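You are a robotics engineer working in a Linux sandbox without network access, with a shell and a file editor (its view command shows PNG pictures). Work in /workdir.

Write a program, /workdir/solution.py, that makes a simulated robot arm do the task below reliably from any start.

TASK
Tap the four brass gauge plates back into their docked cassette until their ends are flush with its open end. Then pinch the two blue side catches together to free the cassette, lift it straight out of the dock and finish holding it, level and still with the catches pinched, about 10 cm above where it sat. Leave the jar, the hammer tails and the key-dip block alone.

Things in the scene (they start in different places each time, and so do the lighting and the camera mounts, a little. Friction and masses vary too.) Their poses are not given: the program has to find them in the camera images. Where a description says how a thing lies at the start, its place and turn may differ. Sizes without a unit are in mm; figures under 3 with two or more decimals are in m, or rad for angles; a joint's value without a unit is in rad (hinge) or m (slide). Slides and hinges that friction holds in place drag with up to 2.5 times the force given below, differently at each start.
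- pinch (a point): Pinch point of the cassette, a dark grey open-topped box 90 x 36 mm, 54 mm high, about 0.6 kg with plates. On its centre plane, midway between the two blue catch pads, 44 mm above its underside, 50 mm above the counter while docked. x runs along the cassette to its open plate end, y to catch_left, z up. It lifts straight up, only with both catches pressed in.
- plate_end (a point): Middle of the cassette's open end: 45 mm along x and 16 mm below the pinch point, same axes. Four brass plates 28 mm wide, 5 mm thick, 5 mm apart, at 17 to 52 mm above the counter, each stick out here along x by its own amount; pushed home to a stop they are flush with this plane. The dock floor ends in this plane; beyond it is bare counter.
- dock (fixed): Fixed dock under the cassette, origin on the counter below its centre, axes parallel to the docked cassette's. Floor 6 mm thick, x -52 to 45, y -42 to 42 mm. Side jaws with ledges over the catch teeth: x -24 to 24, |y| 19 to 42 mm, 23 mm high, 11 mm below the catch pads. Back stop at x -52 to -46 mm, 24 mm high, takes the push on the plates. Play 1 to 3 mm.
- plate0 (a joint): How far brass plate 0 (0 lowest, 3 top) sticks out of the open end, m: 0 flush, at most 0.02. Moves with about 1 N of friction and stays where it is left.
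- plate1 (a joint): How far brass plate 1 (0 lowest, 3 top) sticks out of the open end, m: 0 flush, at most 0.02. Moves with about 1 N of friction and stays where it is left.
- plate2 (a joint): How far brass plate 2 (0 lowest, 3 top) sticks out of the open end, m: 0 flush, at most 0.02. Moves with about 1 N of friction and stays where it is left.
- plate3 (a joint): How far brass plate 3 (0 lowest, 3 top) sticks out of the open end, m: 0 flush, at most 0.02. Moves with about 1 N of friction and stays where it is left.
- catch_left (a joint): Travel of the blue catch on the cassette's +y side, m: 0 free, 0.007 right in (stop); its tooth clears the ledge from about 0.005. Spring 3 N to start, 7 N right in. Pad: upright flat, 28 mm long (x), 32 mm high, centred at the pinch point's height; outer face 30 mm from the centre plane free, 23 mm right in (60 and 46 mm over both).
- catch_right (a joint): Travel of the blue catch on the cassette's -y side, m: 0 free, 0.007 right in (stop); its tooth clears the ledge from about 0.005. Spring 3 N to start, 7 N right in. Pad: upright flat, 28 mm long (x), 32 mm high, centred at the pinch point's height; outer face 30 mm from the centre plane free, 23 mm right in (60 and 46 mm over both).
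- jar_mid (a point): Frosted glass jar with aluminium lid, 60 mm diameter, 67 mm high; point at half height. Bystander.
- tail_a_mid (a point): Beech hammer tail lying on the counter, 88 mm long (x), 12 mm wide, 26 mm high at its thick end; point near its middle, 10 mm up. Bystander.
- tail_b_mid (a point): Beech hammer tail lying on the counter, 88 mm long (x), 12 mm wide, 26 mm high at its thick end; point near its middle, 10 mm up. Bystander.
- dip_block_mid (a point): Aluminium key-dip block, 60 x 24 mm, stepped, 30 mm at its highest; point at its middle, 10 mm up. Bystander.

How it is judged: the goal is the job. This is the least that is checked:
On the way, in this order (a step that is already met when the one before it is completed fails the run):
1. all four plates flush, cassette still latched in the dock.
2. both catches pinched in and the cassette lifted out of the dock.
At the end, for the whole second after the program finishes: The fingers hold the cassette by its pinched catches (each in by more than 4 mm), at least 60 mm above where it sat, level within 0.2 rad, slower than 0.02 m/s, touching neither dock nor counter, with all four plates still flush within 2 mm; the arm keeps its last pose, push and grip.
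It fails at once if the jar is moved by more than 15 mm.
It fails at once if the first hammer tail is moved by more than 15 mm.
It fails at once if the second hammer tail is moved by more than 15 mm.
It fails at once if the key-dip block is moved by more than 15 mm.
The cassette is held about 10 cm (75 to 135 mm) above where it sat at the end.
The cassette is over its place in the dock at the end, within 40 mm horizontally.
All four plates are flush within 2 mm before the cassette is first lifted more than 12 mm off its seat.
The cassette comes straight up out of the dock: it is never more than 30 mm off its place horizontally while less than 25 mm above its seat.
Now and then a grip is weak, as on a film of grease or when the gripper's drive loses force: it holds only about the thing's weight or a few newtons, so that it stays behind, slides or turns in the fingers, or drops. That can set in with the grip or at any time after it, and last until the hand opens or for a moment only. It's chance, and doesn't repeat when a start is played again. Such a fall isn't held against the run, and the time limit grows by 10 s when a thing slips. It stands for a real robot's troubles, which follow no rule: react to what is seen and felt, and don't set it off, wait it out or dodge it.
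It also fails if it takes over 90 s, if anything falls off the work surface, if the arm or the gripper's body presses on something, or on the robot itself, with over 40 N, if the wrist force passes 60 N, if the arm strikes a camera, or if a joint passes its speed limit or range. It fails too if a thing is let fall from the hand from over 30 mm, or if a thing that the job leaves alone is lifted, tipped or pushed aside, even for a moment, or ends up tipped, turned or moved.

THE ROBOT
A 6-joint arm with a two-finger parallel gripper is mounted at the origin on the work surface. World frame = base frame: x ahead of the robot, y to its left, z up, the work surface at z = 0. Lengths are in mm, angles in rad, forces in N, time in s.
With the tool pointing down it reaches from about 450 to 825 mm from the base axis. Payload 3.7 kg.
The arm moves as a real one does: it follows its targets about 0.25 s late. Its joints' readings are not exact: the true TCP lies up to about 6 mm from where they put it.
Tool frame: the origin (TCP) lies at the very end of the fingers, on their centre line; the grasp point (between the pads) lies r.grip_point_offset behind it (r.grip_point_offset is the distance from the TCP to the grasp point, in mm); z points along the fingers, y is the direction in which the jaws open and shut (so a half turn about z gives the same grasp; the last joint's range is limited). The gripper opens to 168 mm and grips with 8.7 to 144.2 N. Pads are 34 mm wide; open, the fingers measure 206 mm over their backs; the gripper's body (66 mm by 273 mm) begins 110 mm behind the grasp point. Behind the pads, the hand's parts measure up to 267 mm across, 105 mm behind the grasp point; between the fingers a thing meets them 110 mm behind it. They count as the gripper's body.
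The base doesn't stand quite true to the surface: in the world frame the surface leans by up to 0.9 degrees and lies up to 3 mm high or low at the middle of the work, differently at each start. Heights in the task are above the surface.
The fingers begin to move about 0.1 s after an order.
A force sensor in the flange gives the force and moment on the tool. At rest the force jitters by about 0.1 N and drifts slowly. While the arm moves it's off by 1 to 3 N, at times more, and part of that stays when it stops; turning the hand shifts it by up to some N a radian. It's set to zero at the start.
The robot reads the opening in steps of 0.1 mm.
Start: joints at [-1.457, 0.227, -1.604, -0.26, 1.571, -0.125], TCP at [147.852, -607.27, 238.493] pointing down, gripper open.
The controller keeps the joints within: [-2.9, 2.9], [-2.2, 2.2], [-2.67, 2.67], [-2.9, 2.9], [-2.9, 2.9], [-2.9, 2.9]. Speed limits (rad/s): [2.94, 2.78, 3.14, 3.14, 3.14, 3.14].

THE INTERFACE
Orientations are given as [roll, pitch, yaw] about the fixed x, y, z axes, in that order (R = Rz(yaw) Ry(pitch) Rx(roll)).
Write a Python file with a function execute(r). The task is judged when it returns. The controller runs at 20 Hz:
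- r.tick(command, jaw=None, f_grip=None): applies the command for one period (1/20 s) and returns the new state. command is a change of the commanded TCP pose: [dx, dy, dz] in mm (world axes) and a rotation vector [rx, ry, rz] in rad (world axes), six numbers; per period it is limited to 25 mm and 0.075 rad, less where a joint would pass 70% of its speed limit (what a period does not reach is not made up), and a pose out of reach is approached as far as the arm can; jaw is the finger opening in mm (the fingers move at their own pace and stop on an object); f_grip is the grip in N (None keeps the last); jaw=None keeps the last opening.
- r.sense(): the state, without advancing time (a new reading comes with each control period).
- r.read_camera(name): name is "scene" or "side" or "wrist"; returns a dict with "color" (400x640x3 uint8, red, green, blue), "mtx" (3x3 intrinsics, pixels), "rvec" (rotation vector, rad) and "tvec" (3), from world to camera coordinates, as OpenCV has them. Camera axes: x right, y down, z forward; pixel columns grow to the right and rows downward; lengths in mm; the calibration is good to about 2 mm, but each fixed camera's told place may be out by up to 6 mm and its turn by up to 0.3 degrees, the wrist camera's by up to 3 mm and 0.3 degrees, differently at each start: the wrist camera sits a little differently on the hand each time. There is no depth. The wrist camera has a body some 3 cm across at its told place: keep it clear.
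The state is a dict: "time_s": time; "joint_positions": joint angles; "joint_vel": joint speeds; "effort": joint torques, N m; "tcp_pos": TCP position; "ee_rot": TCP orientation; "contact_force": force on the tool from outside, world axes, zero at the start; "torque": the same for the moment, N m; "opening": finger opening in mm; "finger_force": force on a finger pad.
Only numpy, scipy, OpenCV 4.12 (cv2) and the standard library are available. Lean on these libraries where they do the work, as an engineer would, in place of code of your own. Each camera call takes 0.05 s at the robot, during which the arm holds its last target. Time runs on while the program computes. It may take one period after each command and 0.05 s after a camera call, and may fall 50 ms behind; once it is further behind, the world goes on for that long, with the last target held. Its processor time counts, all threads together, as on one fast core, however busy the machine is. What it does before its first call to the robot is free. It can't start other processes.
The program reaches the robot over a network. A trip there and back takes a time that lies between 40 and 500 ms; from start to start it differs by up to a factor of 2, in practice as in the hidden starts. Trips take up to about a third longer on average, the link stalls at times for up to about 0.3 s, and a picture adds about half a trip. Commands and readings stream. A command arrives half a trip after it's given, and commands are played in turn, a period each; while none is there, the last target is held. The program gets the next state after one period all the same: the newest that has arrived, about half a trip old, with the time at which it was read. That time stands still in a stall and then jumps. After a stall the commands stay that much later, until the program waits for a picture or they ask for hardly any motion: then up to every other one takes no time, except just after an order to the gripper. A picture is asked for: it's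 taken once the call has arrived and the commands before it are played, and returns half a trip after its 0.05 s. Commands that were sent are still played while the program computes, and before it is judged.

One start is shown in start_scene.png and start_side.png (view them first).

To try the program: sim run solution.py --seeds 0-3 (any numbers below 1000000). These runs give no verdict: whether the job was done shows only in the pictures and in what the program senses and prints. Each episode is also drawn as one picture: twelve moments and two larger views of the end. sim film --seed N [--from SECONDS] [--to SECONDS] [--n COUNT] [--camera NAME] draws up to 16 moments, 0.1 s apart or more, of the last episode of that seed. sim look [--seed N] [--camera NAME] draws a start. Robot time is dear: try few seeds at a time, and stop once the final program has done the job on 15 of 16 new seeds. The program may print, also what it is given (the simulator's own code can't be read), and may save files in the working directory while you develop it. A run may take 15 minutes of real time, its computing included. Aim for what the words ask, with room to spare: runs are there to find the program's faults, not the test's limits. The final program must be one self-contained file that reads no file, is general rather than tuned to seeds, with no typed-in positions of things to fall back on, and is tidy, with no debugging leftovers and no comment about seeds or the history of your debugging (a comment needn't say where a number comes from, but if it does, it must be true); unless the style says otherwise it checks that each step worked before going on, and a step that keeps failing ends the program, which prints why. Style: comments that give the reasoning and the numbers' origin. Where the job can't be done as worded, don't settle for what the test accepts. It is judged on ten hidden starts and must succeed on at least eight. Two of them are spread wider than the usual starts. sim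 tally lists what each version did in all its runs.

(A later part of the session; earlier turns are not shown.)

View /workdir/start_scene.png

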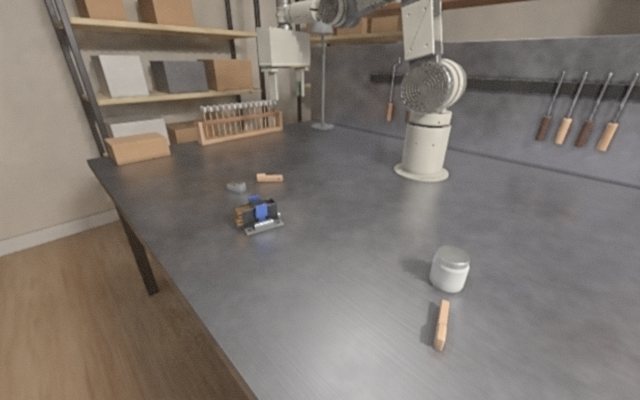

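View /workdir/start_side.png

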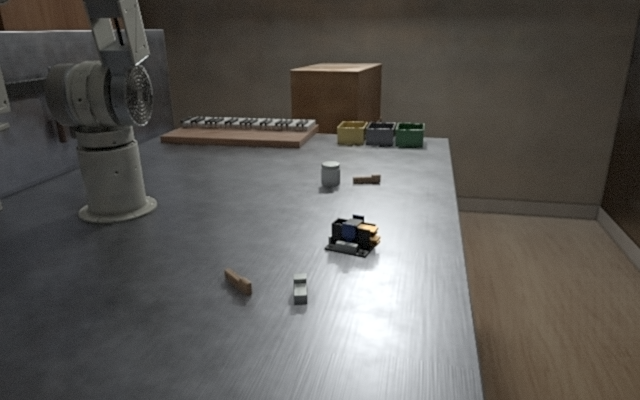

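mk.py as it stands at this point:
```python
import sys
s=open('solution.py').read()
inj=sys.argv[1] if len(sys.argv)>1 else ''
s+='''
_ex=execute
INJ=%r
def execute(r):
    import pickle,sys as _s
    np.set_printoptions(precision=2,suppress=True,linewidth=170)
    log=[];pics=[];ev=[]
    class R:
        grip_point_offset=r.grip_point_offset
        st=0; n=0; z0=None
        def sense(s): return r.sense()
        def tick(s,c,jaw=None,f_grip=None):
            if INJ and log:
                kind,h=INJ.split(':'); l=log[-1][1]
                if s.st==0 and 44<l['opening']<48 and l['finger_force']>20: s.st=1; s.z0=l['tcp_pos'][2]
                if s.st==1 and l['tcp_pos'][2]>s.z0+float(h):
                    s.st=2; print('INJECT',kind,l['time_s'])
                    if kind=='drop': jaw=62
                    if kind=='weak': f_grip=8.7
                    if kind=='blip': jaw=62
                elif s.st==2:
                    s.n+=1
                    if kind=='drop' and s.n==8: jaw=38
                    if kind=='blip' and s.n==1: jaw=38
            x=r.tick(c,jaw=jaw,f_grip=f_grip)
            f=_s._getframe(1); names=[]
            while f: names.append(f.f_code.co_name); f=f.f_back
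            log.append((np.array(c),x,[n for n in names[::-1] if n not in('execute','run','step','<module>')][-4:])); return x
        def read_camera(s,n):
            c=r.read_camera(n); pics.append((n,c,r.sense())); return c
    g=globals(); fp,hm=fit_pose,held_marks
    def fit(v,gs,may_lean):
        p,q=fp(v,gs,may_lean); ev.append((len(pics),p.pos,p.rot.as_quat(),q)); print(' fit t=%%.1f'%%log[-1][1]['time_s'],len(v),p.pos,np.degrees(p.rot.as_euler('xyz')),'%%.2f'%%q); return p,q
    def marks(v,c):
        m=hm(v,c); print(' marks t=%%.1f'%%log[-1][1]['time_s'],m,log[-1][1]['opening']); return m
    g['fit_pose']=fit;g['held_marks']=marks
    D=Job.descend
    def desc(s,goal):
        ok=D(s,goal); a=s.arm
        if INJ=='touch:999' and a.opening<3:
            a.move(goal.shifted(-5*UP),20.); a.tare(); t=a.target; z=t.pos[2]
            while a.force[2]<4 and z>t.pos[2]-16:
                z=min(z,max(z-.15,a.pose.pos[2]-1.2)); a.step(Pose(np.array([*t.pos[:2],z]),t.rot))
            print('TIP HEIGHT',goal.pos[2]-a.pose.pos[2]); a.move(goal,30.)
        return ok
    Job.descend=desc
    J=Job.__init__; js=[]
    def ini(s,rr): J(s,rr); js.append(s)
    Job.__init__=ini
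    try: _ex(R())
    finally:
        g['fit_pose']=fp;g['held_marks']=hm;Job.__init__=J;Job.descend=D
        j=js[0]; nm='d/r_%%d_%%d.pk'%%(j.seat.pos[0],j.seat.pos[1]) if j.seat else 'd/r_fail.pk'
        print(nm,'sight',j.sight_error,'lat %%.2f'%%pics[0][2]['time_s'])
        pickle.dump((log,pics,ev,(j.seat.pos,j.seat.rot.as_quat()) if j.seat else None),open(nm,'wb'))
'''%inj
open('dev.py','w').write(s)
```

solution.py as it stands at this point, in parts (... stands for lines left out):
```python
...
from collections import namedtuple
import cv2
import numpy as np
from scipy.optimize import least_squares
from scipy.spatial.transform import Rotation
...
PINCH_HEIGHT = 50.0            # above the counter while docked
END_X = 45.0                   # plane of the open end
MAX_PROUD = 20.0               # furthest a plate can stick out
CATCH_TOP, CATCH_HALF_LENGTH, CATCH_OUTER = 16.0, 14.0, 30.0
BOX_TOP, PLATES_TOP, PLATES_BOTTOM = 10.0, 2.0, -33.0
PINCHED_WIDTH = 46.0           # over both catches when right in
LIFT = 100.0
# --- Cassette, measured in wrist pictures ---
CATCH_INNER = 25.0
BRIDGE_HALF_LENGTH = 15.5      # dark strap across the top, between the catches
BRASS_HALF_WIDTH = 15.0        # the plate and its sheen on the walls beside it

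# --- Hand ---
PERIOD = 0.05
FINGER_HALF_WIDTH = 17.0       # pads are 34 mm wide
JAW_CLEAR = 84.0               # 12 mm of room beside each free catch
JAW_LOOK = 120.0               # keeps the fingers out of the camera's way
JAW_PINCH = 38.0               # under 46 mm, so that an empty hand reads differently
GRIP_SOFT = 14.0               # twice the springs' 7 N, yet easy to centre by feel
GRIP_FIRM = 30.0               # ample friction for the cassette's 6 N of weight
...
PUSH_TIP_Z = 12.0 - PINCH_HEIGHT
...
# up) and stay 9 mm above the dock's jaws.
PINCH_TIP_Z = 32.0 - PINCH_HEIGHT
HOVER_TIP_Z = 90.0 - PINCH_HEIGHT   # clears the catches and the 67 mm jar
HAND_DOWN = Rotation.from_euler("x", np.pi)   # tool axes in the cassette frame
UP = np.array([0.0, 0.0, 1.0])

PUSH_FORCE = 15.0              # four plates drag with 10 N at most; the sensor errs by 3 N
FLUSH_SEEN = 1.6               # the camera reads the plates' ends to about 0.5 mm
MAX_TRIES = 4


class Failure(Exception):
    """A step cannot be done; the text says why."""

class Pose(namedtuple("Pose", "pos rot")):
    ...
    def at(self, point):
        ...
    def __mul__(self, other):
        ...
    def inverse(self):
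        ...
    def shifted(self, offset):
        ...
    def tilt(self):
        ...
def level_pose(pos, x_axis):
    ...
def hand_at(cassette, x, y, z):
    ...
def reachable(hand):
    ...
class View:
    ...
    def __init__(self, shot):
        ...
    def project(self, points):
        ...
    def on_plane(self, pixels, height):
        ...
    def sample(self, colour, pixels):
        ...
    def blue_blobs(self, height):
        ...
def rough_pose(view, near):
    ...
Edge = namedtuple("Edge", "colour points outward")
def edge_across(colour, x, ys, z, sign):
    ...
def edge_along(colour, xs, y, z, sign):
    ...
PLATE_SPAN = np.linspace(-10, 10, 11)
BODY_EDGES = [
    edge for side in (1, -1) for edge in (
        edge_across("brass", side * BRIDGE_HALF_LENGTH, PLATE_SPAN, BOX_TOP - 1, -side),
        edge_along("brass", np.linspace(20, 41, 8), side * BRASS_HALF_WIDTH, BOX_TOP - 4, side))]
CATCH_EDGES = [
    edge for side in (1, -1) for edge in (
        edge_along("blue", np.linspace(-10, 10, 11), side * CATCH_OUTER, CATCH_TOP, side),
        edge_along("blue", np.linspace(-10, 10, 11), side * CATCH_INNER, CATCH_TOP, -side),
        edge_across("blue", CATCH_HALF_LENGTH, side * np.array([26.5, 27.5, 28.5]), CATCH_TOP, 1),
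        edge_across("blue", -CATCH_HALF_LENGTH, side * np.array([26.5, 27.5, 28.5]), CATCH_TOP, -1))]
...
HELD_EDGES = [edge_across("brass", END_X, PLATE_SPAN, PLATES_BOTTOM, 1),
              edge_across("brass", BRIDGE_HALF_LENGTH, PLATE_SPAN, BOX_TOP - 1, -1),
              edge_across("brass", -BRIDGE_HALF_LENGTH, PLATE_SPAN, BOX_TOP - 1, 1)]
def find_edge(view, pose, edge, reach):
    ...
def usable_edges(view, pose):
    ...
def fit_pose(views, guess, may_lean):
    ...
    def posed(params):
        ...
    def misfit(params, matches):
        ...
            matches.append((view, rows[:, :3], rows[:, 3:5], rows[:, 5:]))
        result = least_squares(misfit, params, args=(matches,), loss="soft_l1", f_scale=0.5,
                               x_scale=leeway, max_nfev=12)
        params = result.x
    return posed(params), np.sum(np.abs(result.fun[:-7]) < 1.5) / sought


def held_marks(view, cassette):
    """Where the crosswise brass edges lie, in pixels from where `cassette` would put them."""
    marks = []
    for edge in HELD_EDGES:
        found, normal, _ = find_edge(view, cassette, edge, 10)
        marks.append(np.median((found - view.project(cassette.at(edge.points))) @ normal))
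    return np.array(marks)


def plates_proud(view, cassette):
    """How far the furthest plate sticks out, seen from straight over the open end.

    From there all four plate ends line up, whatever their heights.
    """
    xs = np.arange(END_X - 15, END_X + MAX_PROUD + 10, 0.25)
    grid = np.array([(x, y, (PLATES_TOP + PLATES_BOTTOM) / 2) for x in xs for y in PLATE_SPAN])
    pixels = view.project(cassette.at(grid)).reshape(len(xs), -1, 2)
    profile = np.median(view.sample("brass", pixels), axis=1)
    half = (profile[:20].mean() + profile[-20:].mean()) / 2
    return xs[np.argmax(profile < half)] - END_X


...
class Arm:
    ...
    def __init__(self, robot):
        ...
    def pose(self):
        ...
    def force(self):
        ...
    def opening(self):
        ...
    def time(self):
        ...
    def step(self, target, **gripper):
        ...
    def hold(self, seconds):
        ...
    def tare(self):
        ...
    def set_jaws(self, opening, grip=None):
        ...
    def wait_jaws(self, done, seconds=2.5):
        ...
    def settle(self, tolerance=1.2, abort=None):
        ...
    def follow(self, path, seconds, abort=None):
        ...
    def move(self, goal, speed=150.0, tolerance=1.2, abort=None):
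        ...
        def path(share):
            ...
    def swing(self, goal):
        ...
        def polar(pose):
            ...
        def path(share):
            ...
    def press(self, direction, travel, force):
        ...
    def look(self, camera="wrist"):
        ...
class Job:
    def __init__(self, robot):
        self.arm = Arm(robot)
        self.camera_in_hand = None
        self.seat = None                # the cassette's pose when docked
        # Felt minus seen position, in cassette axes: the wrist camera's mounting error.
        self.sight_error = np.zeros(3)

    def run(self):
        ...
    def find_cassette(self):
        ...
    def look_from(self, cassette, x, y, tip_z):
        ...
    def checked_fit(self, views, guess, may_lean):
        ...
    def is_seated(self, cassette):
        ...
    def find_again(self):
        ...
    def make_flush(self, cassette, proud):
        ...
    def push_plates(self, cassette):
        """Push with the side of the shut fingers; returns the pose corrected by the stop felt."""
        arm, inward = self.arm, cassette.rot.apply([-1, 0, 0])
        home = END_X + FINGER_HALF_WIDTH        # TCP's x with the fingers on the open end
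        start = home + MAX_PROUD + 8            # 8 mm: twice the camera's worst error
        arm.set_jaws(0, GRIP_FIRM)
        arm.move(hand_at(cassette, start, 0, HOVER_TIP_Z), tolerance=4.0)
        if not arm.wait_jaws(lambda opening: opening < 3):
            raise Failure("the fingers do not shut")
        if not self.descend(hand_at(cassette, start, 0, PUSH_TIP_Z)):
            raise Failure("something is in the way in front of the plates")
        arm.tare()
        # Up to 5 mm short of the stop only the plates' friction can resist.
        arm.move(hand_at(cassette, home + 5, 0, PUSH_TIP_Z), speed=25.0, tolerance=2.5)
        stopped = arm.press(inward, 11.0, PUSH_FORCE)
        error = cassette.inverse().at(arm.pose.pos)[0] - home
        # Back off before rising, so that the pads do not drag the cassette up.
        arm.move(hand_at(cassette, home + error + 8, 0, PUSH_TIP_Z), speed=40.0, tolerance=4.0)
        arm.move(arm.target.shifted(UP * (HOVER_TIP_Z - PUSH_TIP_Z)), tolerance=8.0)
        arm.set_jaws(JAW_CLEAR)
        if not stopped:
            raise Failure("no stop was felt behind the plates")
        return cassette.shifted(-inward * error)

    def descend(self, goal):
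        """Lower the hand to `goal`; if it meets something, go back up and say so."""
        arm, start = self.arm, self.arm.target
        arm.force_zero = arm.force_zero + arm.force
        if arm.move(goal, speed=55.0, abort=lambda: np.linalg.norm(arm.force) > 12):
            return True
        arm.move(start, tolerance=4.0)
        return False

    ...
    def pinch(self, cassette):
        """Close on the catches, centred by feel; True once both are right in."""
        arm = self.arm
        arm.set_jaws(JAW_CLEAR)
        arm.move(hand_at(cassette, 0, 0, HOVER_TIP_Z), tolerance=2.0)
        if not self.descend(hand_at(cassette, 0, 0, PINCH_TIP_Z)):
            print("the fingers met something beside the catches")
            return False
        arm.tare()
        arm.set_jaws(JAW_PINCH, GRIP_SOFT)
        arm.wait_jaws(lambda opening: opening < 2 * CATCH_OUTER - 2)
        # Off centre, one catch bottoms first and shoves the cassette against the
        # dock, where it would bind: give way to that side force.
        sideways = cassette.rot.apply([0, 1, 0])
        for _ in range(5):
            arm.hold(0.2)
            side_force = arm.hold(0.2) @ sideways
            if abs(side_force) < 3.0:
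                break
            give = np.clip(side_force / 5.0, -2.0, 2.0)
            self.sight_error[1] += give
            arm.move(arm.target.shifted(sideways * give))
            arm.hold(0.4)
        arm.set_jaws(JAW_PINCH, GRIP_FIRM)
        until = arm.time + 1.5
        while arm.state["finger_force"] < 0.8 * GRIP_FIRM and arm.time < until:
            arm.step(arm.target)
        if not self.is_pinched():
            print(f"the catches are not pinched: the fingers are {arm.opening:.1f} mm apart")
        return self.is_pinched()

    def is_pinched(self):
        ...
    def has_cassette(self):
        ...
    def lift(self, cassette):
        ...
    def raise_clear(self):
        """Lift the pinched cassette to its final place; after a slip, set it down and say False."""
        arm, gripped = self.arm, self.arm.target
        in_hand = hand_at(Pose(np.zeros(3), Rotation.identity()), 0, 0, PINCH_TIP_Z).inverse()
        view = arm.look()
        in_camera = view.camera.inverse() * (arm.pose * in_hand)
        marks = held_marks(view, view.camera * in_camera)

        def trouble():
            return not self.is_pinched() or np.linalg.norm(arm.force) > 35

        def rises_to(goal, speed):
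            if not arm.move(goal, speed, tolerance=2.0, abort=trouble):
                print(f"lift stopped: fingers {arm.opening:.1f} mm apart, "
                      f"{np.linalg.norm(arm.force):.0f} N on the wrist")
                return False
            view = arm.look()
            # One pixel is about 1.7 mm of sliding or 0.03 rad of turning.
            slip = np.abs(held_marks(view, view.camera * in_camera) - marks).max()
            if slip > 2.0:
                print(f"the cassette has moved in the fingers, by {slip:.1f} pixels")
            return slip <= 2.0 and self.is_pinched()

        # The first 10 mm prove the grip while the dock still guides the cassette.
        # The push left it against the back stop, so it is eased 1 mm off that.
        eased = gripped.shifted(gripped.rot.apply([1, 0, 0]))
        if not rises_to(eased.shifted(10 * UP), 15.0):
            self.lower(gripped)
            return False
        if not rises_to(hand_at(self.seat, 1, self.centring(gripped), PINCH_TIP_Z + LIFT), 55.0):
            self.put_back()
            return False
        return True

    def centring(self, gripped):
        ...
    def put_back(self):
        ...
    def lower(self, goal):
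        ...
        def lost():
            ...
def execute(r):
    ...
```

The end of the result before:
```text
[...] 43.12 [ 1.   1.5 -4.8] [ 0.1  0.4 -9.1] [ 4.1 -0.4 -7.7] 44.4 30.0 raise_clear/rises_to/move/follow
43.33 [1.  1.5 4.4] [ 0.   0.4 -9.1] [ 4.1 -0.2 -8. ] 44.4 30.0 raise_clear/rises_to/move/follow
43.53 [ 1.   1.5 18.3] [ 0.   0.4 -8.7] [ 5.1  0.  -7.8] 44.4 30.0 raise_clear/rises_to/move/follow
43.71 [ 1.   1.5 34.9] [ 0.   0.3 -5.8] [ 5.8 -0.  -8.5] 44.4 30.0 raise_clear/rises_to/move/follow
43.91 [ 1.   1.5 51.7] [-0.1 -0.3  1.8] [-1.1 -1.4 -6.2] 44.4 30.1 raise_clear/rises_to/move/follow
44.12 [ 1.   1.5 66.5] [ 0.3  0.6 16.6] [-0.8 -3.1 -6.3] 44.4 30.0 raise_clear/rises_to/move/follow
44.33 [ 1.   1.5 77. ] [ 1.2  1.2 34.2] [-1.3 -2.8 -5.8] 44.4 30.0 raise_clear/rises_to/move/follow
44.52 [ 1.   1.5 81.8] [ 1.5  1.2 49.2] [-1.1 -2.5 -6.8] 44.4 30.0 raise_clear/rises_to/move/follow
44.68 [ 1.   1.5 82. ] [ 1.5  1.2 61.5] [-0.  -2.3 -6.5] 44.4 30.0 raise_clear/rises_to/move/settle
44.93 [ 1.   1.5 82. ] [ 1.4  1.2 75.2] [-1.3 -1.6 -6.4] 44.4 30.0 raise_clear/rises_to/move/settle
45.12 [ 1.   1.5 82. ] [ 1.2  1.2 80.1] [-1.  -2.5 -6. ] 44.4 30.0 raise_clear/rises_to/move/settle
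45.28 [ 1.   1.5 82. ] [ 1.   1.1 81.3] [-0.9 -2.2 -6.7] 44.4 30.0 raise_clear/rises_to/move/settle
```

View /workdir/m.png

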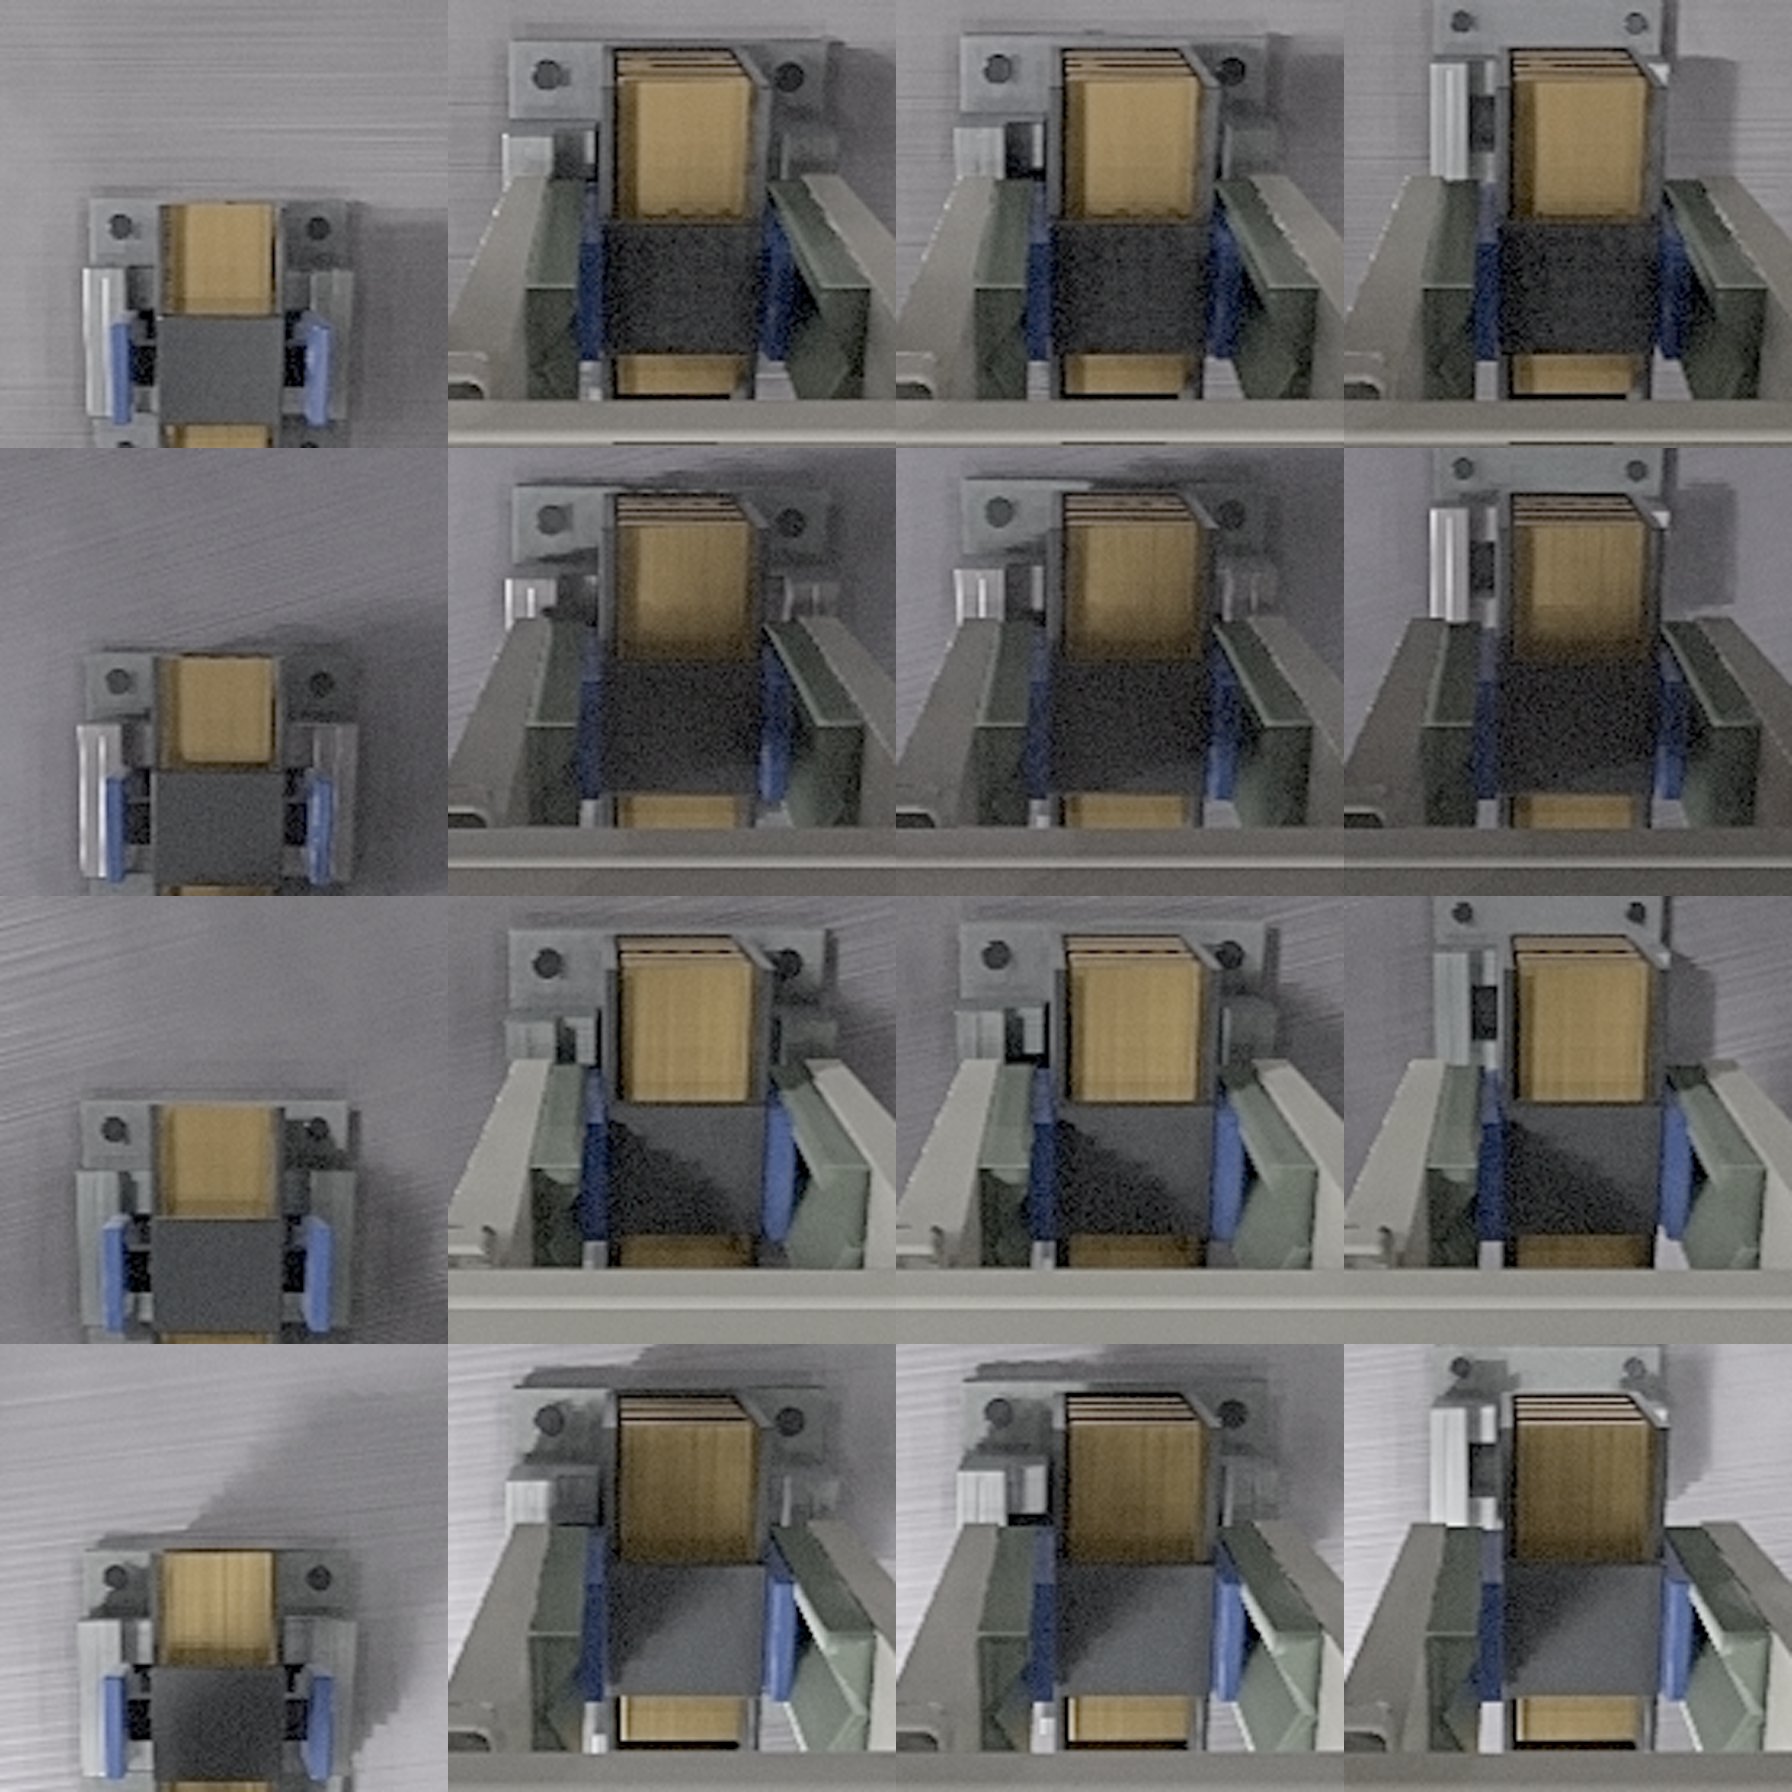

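```bash
cd /workdir; cat > t3.py <<'E'
import pickle,sys,numpy as np
from solution import *
np.set_printoptions(precision=2,suppress=True,linewidth=200)
for f in sys.argv[1:]:
    log,pics,ev,(O,q)=pickle.load(open(f,'rb'))
    n,p,qq,_=ev[2]; v=View(pics[n-1][1]); c=Pose(p,Rotation.from_quat(qq))
    print(f,c.inverse().at(v.camera.pos),plates_proud(v,c),[round(float(np.median((find_edge(v,c,e,3)[0]-v.project(c.at(e.points)))@find_edge(v,c,e,3)[1])),2) for e in usable_edges(v,c)])
    for xs,z in ((np.arange(38,52,1.),-15),(np.arange(10,24,1.),9),(np.arange(-22,-8,1.),9)):
        g=np.array([(x,y,z) for x in xs for y in PLATE_SPAN]); px=v.project(c.at(g)).reshape(len(xs),-1,2)
        print('  ',xs[0],np.median(v.sample('brass',px),1))
E
python3 t3.py d/r_426_-30.pk d/r_528_102.pk d/r_527_135.pk d/r_552_73.pk
```

```text
d/r_426_-30.pk [ 46.44   0.52 272.73] 1.5 [0.25, 0.5, 0.0, 0.25, 0.0, 0.75, 0.5, -0.25, 1.0, 1.25, 1.0, 1.0]
   38.0 [ 0.18  0.18  0.18  0.18  0.18  0.18  0.16  0.14  0.11  0.07  0.04  0.01  0.   -0.  ]
   10.0 [-0.01 -0.01 -0.01 -0.    0.01  0.04  0.08  0.11  0.13  0.15  0.16  0.17  0.17  0.17]
   -22.0 [ 0.17  0.17  0.16  0.15  0.13  0.11  0.08  0.04  0.02  0.   -0.01 -0.01 -0.01 -0.01]
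d/r_528_102.pk [ 46.29   0.19 259.9 ] 0.0 [-1.25, 0.25, -0.75, -0.12, -0.5, 0.5, 0.0, -0.25, 0.25, 2.0, 0.0, 1.5]
   38.0 [ 0.19  0.19  0.18  0.18  0.17  0.15  0.11  0.08  0.04  0.01 -0.   -0.01 -0.01 -0.01]
   10.0 [-0.01 -0.01 -0.01 -0.    0.01  0.03  0.06  0.1   0.12  0.14  0.16  0.17  0.17  0.18]
   -22.0 [ 0.13  0.13  0.12  0.11  0.09  0.07  0.04  0.02  0.   -0.01 -0.01 -0.01 -0.01 -0.01]
d/r_527_135.pk [ 46.47  -0.41 260.15] 0.25 [-0.5, 0.5, -0.5, -0.5, 0.0, 1.0, 0.5, 0.0, 0.5, 1.5, 0.25, 0.5]
   38.0 [ 0.16  0.16  0.16  0.16  0.15  0.14  0.11  0.08  0.04  0.02  0.01  0.   -0.   -0.  ]
   10.0 [-0.01 -0.01 -0.01 -0.    0.01  0.03  0.06  0.09  0.12  0.13  0.14  0.14  0.15  0.15]
   -22.0 [ 0.15  0.15  0.14  0.13  0.11  0.08  0.05  0.02  0.   -0.01 -0.01 -0.01 -0.01 -0.01]
d/r_552_73.pk [ 46.12   0.14 258.86] 0.5 [-0.25, 0.5, -0.5, 0.63, 0.0, 1.0, 0.0, 0.25, 0.25, 1.0, 0.25, 0.25]
   38.0 [ 0.17  0.17  0.17  0.17  0.16  0.15  0.13  0.1   0.06  0.03  0.01 -0.   -0.   -0.  ]
   10.0 [-0.01 -0.01 -0.01 -0.    0.01  0.03  0.05  0.08  0.09  0.11  0.12  0.13  0.13  0.14]
   -22.0 [ 0.15  0.14  0.14  0.12  0.1   0.08  0.06  0.03  0.01 -0.   -0.01 -0.01 -0.01 -0.01]
```

```bash
cd /workdir; cat > t4.py <<'E'
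import pickle,sys,numpy as np,cv2
from solution import *
np.set_printoptions(precision=2,suppress=True,linewidth=200)
I=[]
for f in sys.argv[1:]:
    log,pics,ev,(O,q)=pickle.load(open(f,'rb')); R=Rotation.from_quat(q)
    i=[k for k,l in enumerate(log) if 'press' in l[2]]
    for k in (i[0],i[-1]+6): print(f,np.degrees((R.inv()*Rotation.from_euler('xyz',log[k][1]['ee_rot'])*HAND_DOWN).as_rotvec()),R.inv().apply(log[k][1]['contact_force']),R.inv().apply(log[k][1]['torque']))
    n,p,qq,_=ev[2]; v=View(pics[n-1][1]); c=Pose(p,Rotation.from_quat(qq)); u=v.project(c.at([[45,0,0]]))[0].astype(int)
    W=[c['color'] for n,c,s in pics if n=='wrist']
    I.append(np.hstack([cv2.resize(a[...,::-1],None,fx=14,fy=14,interpolation=cv2.INTER_CUBIC) for a in (W[3][u[1]-14:u[1]+14,u[0]-32:u[0]+32],W[-1][166:194,308:372])]))
cv2.imwrite('m.png',(255*(np.vstack(I)/255)**.7).astype('u1'))
E
python3 t4.py d/r_426_-30.pk d/r_528_102.pk d/r_527_135.pk d/r_552_73.pk
```

View /workdir/m.png

```text
d/r_426_-30.pk [ 0.   -0.11 -0.02] [ 4.59 -0.71 -2.13] [-0.06 -1.54 -0.06]
d/r_426_-30.pk [ 0.03 -0.37 -0.02] [14.48 -0.34 -3.9 ] [-0.12 -4.35 -0.13]
d/r_528_102.pk [ 0.01 -0.08 -0.01] [ 7.91  0.25 -0.28] [ 0.09 -1.31 -0.04]
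d/r_528_102.pk [ 0.03 -0.3  -0.07] [20.96  1.69 -1.01] [ 0.53 -4.74 -0.28]
d/r_527_135.pk [ 0.01 -0.11 -0.01] [ 2.97 -2.69  0.72] [-0.23 -0.84  0.06]
d/r_527_135.pk [-0.03 -0.34 -0.05] [17.56 -0.11 -3.05] [ 0.48 -4.88 -0.05]
d/r_552_73.pk [-0.02 -0.12 -0.  ] [ 0.53 -2.38  0.91] [-0.34 -0.96 -0.07]
d/r_552_73.pk [-0.01 -0.34 -0.03] [14.04 -2.28  0.04] [-0.34 -4.35 -0.09]
```

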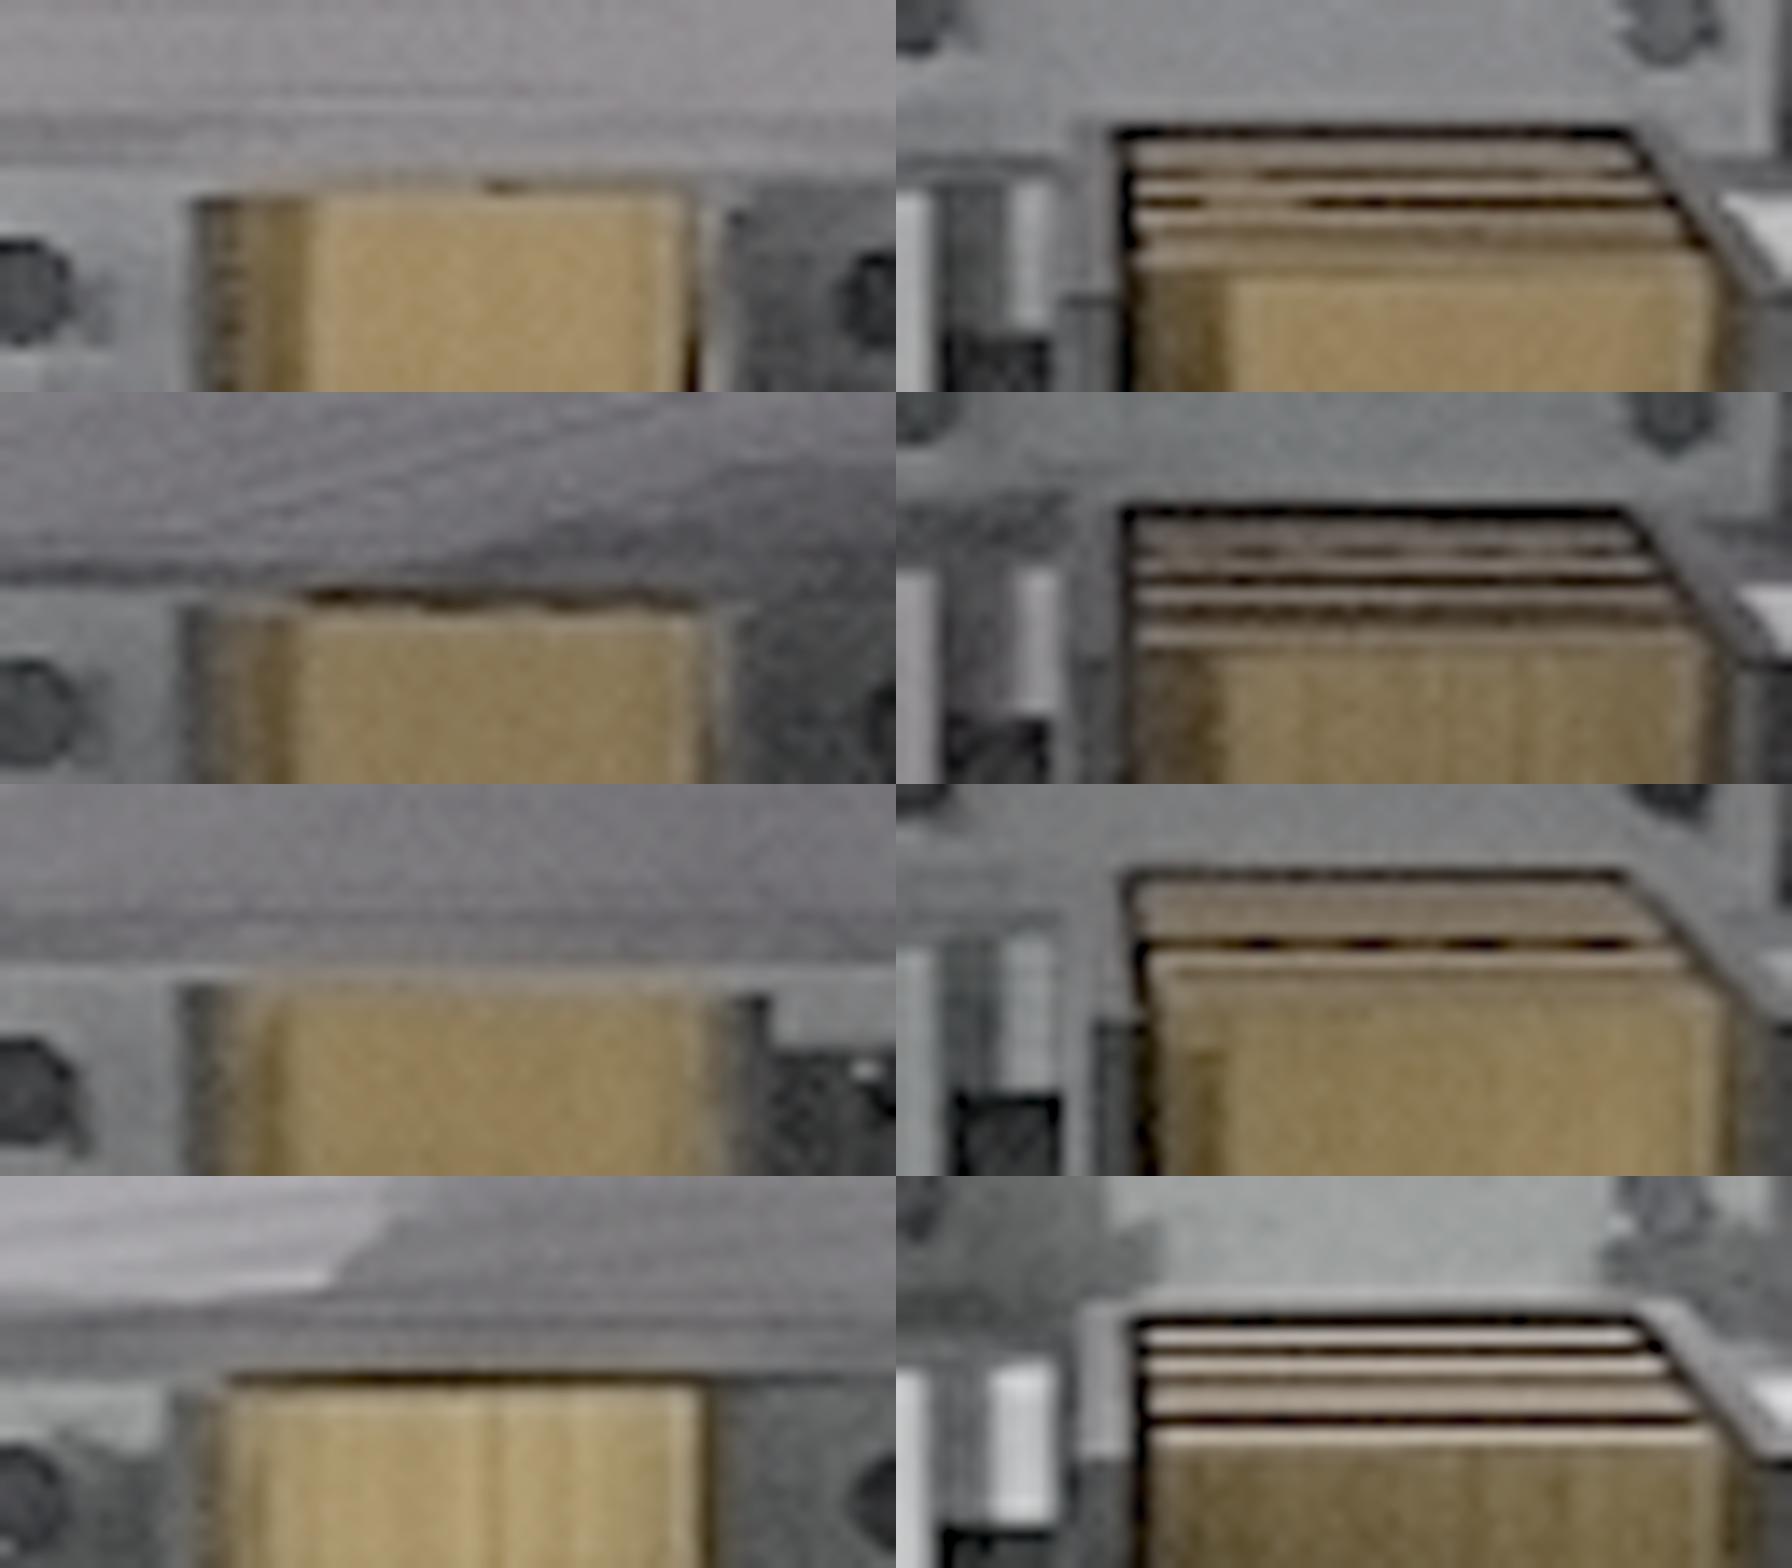

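```bash
cd /workdir; python3 - <<'E'
s=open('solution.py').read()
def rep(a,b):
    global s
    assert a in s,a
    s=s.replace(a,b)
a=s.index("def held_marks"); b=s.index("def plates_proud")
s=s[:a]+'''def slip_pixels(before, after, cassette):
    """How far the held cassette's edges moved between two wrist pictures.

    The camera rides with the hand, so a firmly held cassette stays on the same
    pixels.  `cassette` is its pose in the first picture.
    """
    step, size, reach = 0.25, 8, 12

    def profile(view, pixels, half):
        rows = np.arange(-half, half + 0.01, step)
        lines = pixels[None] + rows[:, None, None] * [0, 1]
        return view.sample("brass", lines).mean(axis=1, keepdims=True)

    moves = []
    for edge in HELD_EDGES:
        pixels = before.project(cassette.at(edge.points))
        match = cv2.matchTemplate(profile(after, pixels, size + reach),
                                  profile(before, pixels, size), cv2.TM_CCOEFF_NORMED)
        moves.append(abs(match.argmax() * step - reach))
    return max(moves)


'''+s[b:]
rep('''        view = arm.look()
        in_camera = view.camera.inverse() * (arm.pose * in_hand)
        marks = held_marks(view, view.camera * in_camera)
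''','''        before = arm.look()
        cassette = arm.pose * in_hand
''')
rep('''            view = arm.look()
            # One pixel is about 1.7 mm of sliding or 0.03 rad of turning.
            slip = np.abs(held_marks(view, view.camera * in_camera) - marks).max()
''','''            # One pixel is about 1.7 mm of sliding or 0.03 rad of turning.
            slip = slip_pixels(before, arm.look(), cassette)
''')
rep('''            arm.move(arm.target.shifted(sideways * give))
            arm.hold(0.4)
''','''            arm.step(arm.target.shifted(sideways * give))
            arm.hold(0.7)
''')
rep('''        error = cassette.inverse().at(arm.pose.pos)[0] - home
''','''        if stopped:
            self.rock()
        error = cassette.inverse().at(arm.pose.pos)[0] - home
''')
rep('''    def descend(self''','''    def rock(self):
        """Rock the pressing fingers, so that at some moment they lie flat on the open end.

        The counter may lean by 0.9 degrees and the wrist yields by 0.4 under the
        push; held still, the fingers could leave an outer plate 1 mm proud.
        """
        # The pivot is on the fingers' pushing face, half way up the open end.
        pivot = Pose(np.array([-FINGER_HALF_WIDTH, 0.0, -24.0]), Rotation.identity())
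        centre = self.arm.target * pivot

        def path(share):
            angle = np.radians(1.5) * np.sin(2 * np.pi * share)
            return centre * Pose(np.zeros(3), Rotation.from_euler("y", angle)) * pivot.inverse()

        self.arm.follow(path, 2.5, abort=lambda: np.linalg.norm(self.arm.force) > 35)
        self.arm.hold(0.6)

    def descend(self''')
rep("self.sight_error = np.zeros(3)","self.sight_error = np.array([0.0, 0.0, HEIGHT_BIAS])")
rep("BRASS_HALF_WIDTH = 15.0 ","HEIGHT_BIAS = 3.0              # the fit reads 1 to 4 mm lower than touching the counter does\nBRASS_HALF_WIDTH = 15.0 ")
rep("FLUSH_SEEN = 1.6 ","FLUSH_SEEN = 2.5 ")
open('solution.py','w').write(s)
m=open('mk.py').read()
m=m.replace("held_marks","slip_pixels").replace("marks(v,c)","marks(v,w,c)").replace("hm(v,c)","hm(v,w,c)")
open('mk.py','w').write(m)
E
python3 mk.py drop:90; sim run dev.py --seeds 3; sim run dev.py --seeds 7-8
```

```text
seed 3: ran (39.49 s)
  peaks (forces smoothed over 0.04 s; joint_speed as a share of its limit): {'wrist_N': 22.68, 'joint_speed': 0.27}
  printed:
     fit t=4.2 1 [427.87 -30.46  45.19] [ 0.    0.   -0.96] 1.00
     fit t=8.0 2 [427.08 -30.35  42.58] [ 0.    0.   -0.88] 0.95
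     fit t=24.4 1 [425.9  -30.67  42.05] [ 0.    0.   -0.72] 1.00
    pushed: the plates' ends are seen +0.8 mm from the open end
     marks t=31.8 0.25 44.577
    INJECT drop 33.65
     marks t=34.8 9.0 38.481
    the cassette has moved in the fingers, by 9.0 pixels
    stopped: the cassette has fallen over or is out of sight
    d/r_426_-30.pk sight [0.65 0.   3.  ] lat 0.33
seed 3 drawn, picture: /workdir/pics/film_8_3.png
1 run
seed 7: ran (67.75 s)
  peaks (forces smoothed over 0.04 s; joint_speed as a share of its limit): {'wrist_N': 24.19, 'joint_speed': 0.29}
  printed:
     fit t=5.8 1 [598.23   9.72  47.37] [  0.    -0.   -30.79] 1.00
     fit t=12.7 2 [597.67  11.19  46.76] [  0.   -0.  -30.6] 0.91
     fit t=35.6 1 [596.61  11.43  48.25] [  0.    -0.   -30.61] 0.98
    pushed: the plates' ends are seen +0.2 mm from the open end
     marks t=49.7 0.25 44.449999999999996
    INJECT drop 51.6417
    lift stopped: fingers 49.9 mm apart, 7 N on the wrist
    stopped: the arm cannot get to its target
    d/r_597_11.pk sight [0.3  3.68 3.  ] lat 0.46
seed 8: ran (2.5 s)
  peaks (forces smoothed over 0.04 s; joint_speed as a share of its limit): {'wrist_N': 0.03, 'joint_speed': 0.0}
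  printed:
    stopped: neither fixed camera shows the blue catches
    d/r_fail.pk sight [0. 0. 3.] lat 0.36
seed 7 drawn, picture: /workdir/pics/film_10_7.png
seed 8 drawn, picture: /workdir/pics/film_10_8.png
2 run
```

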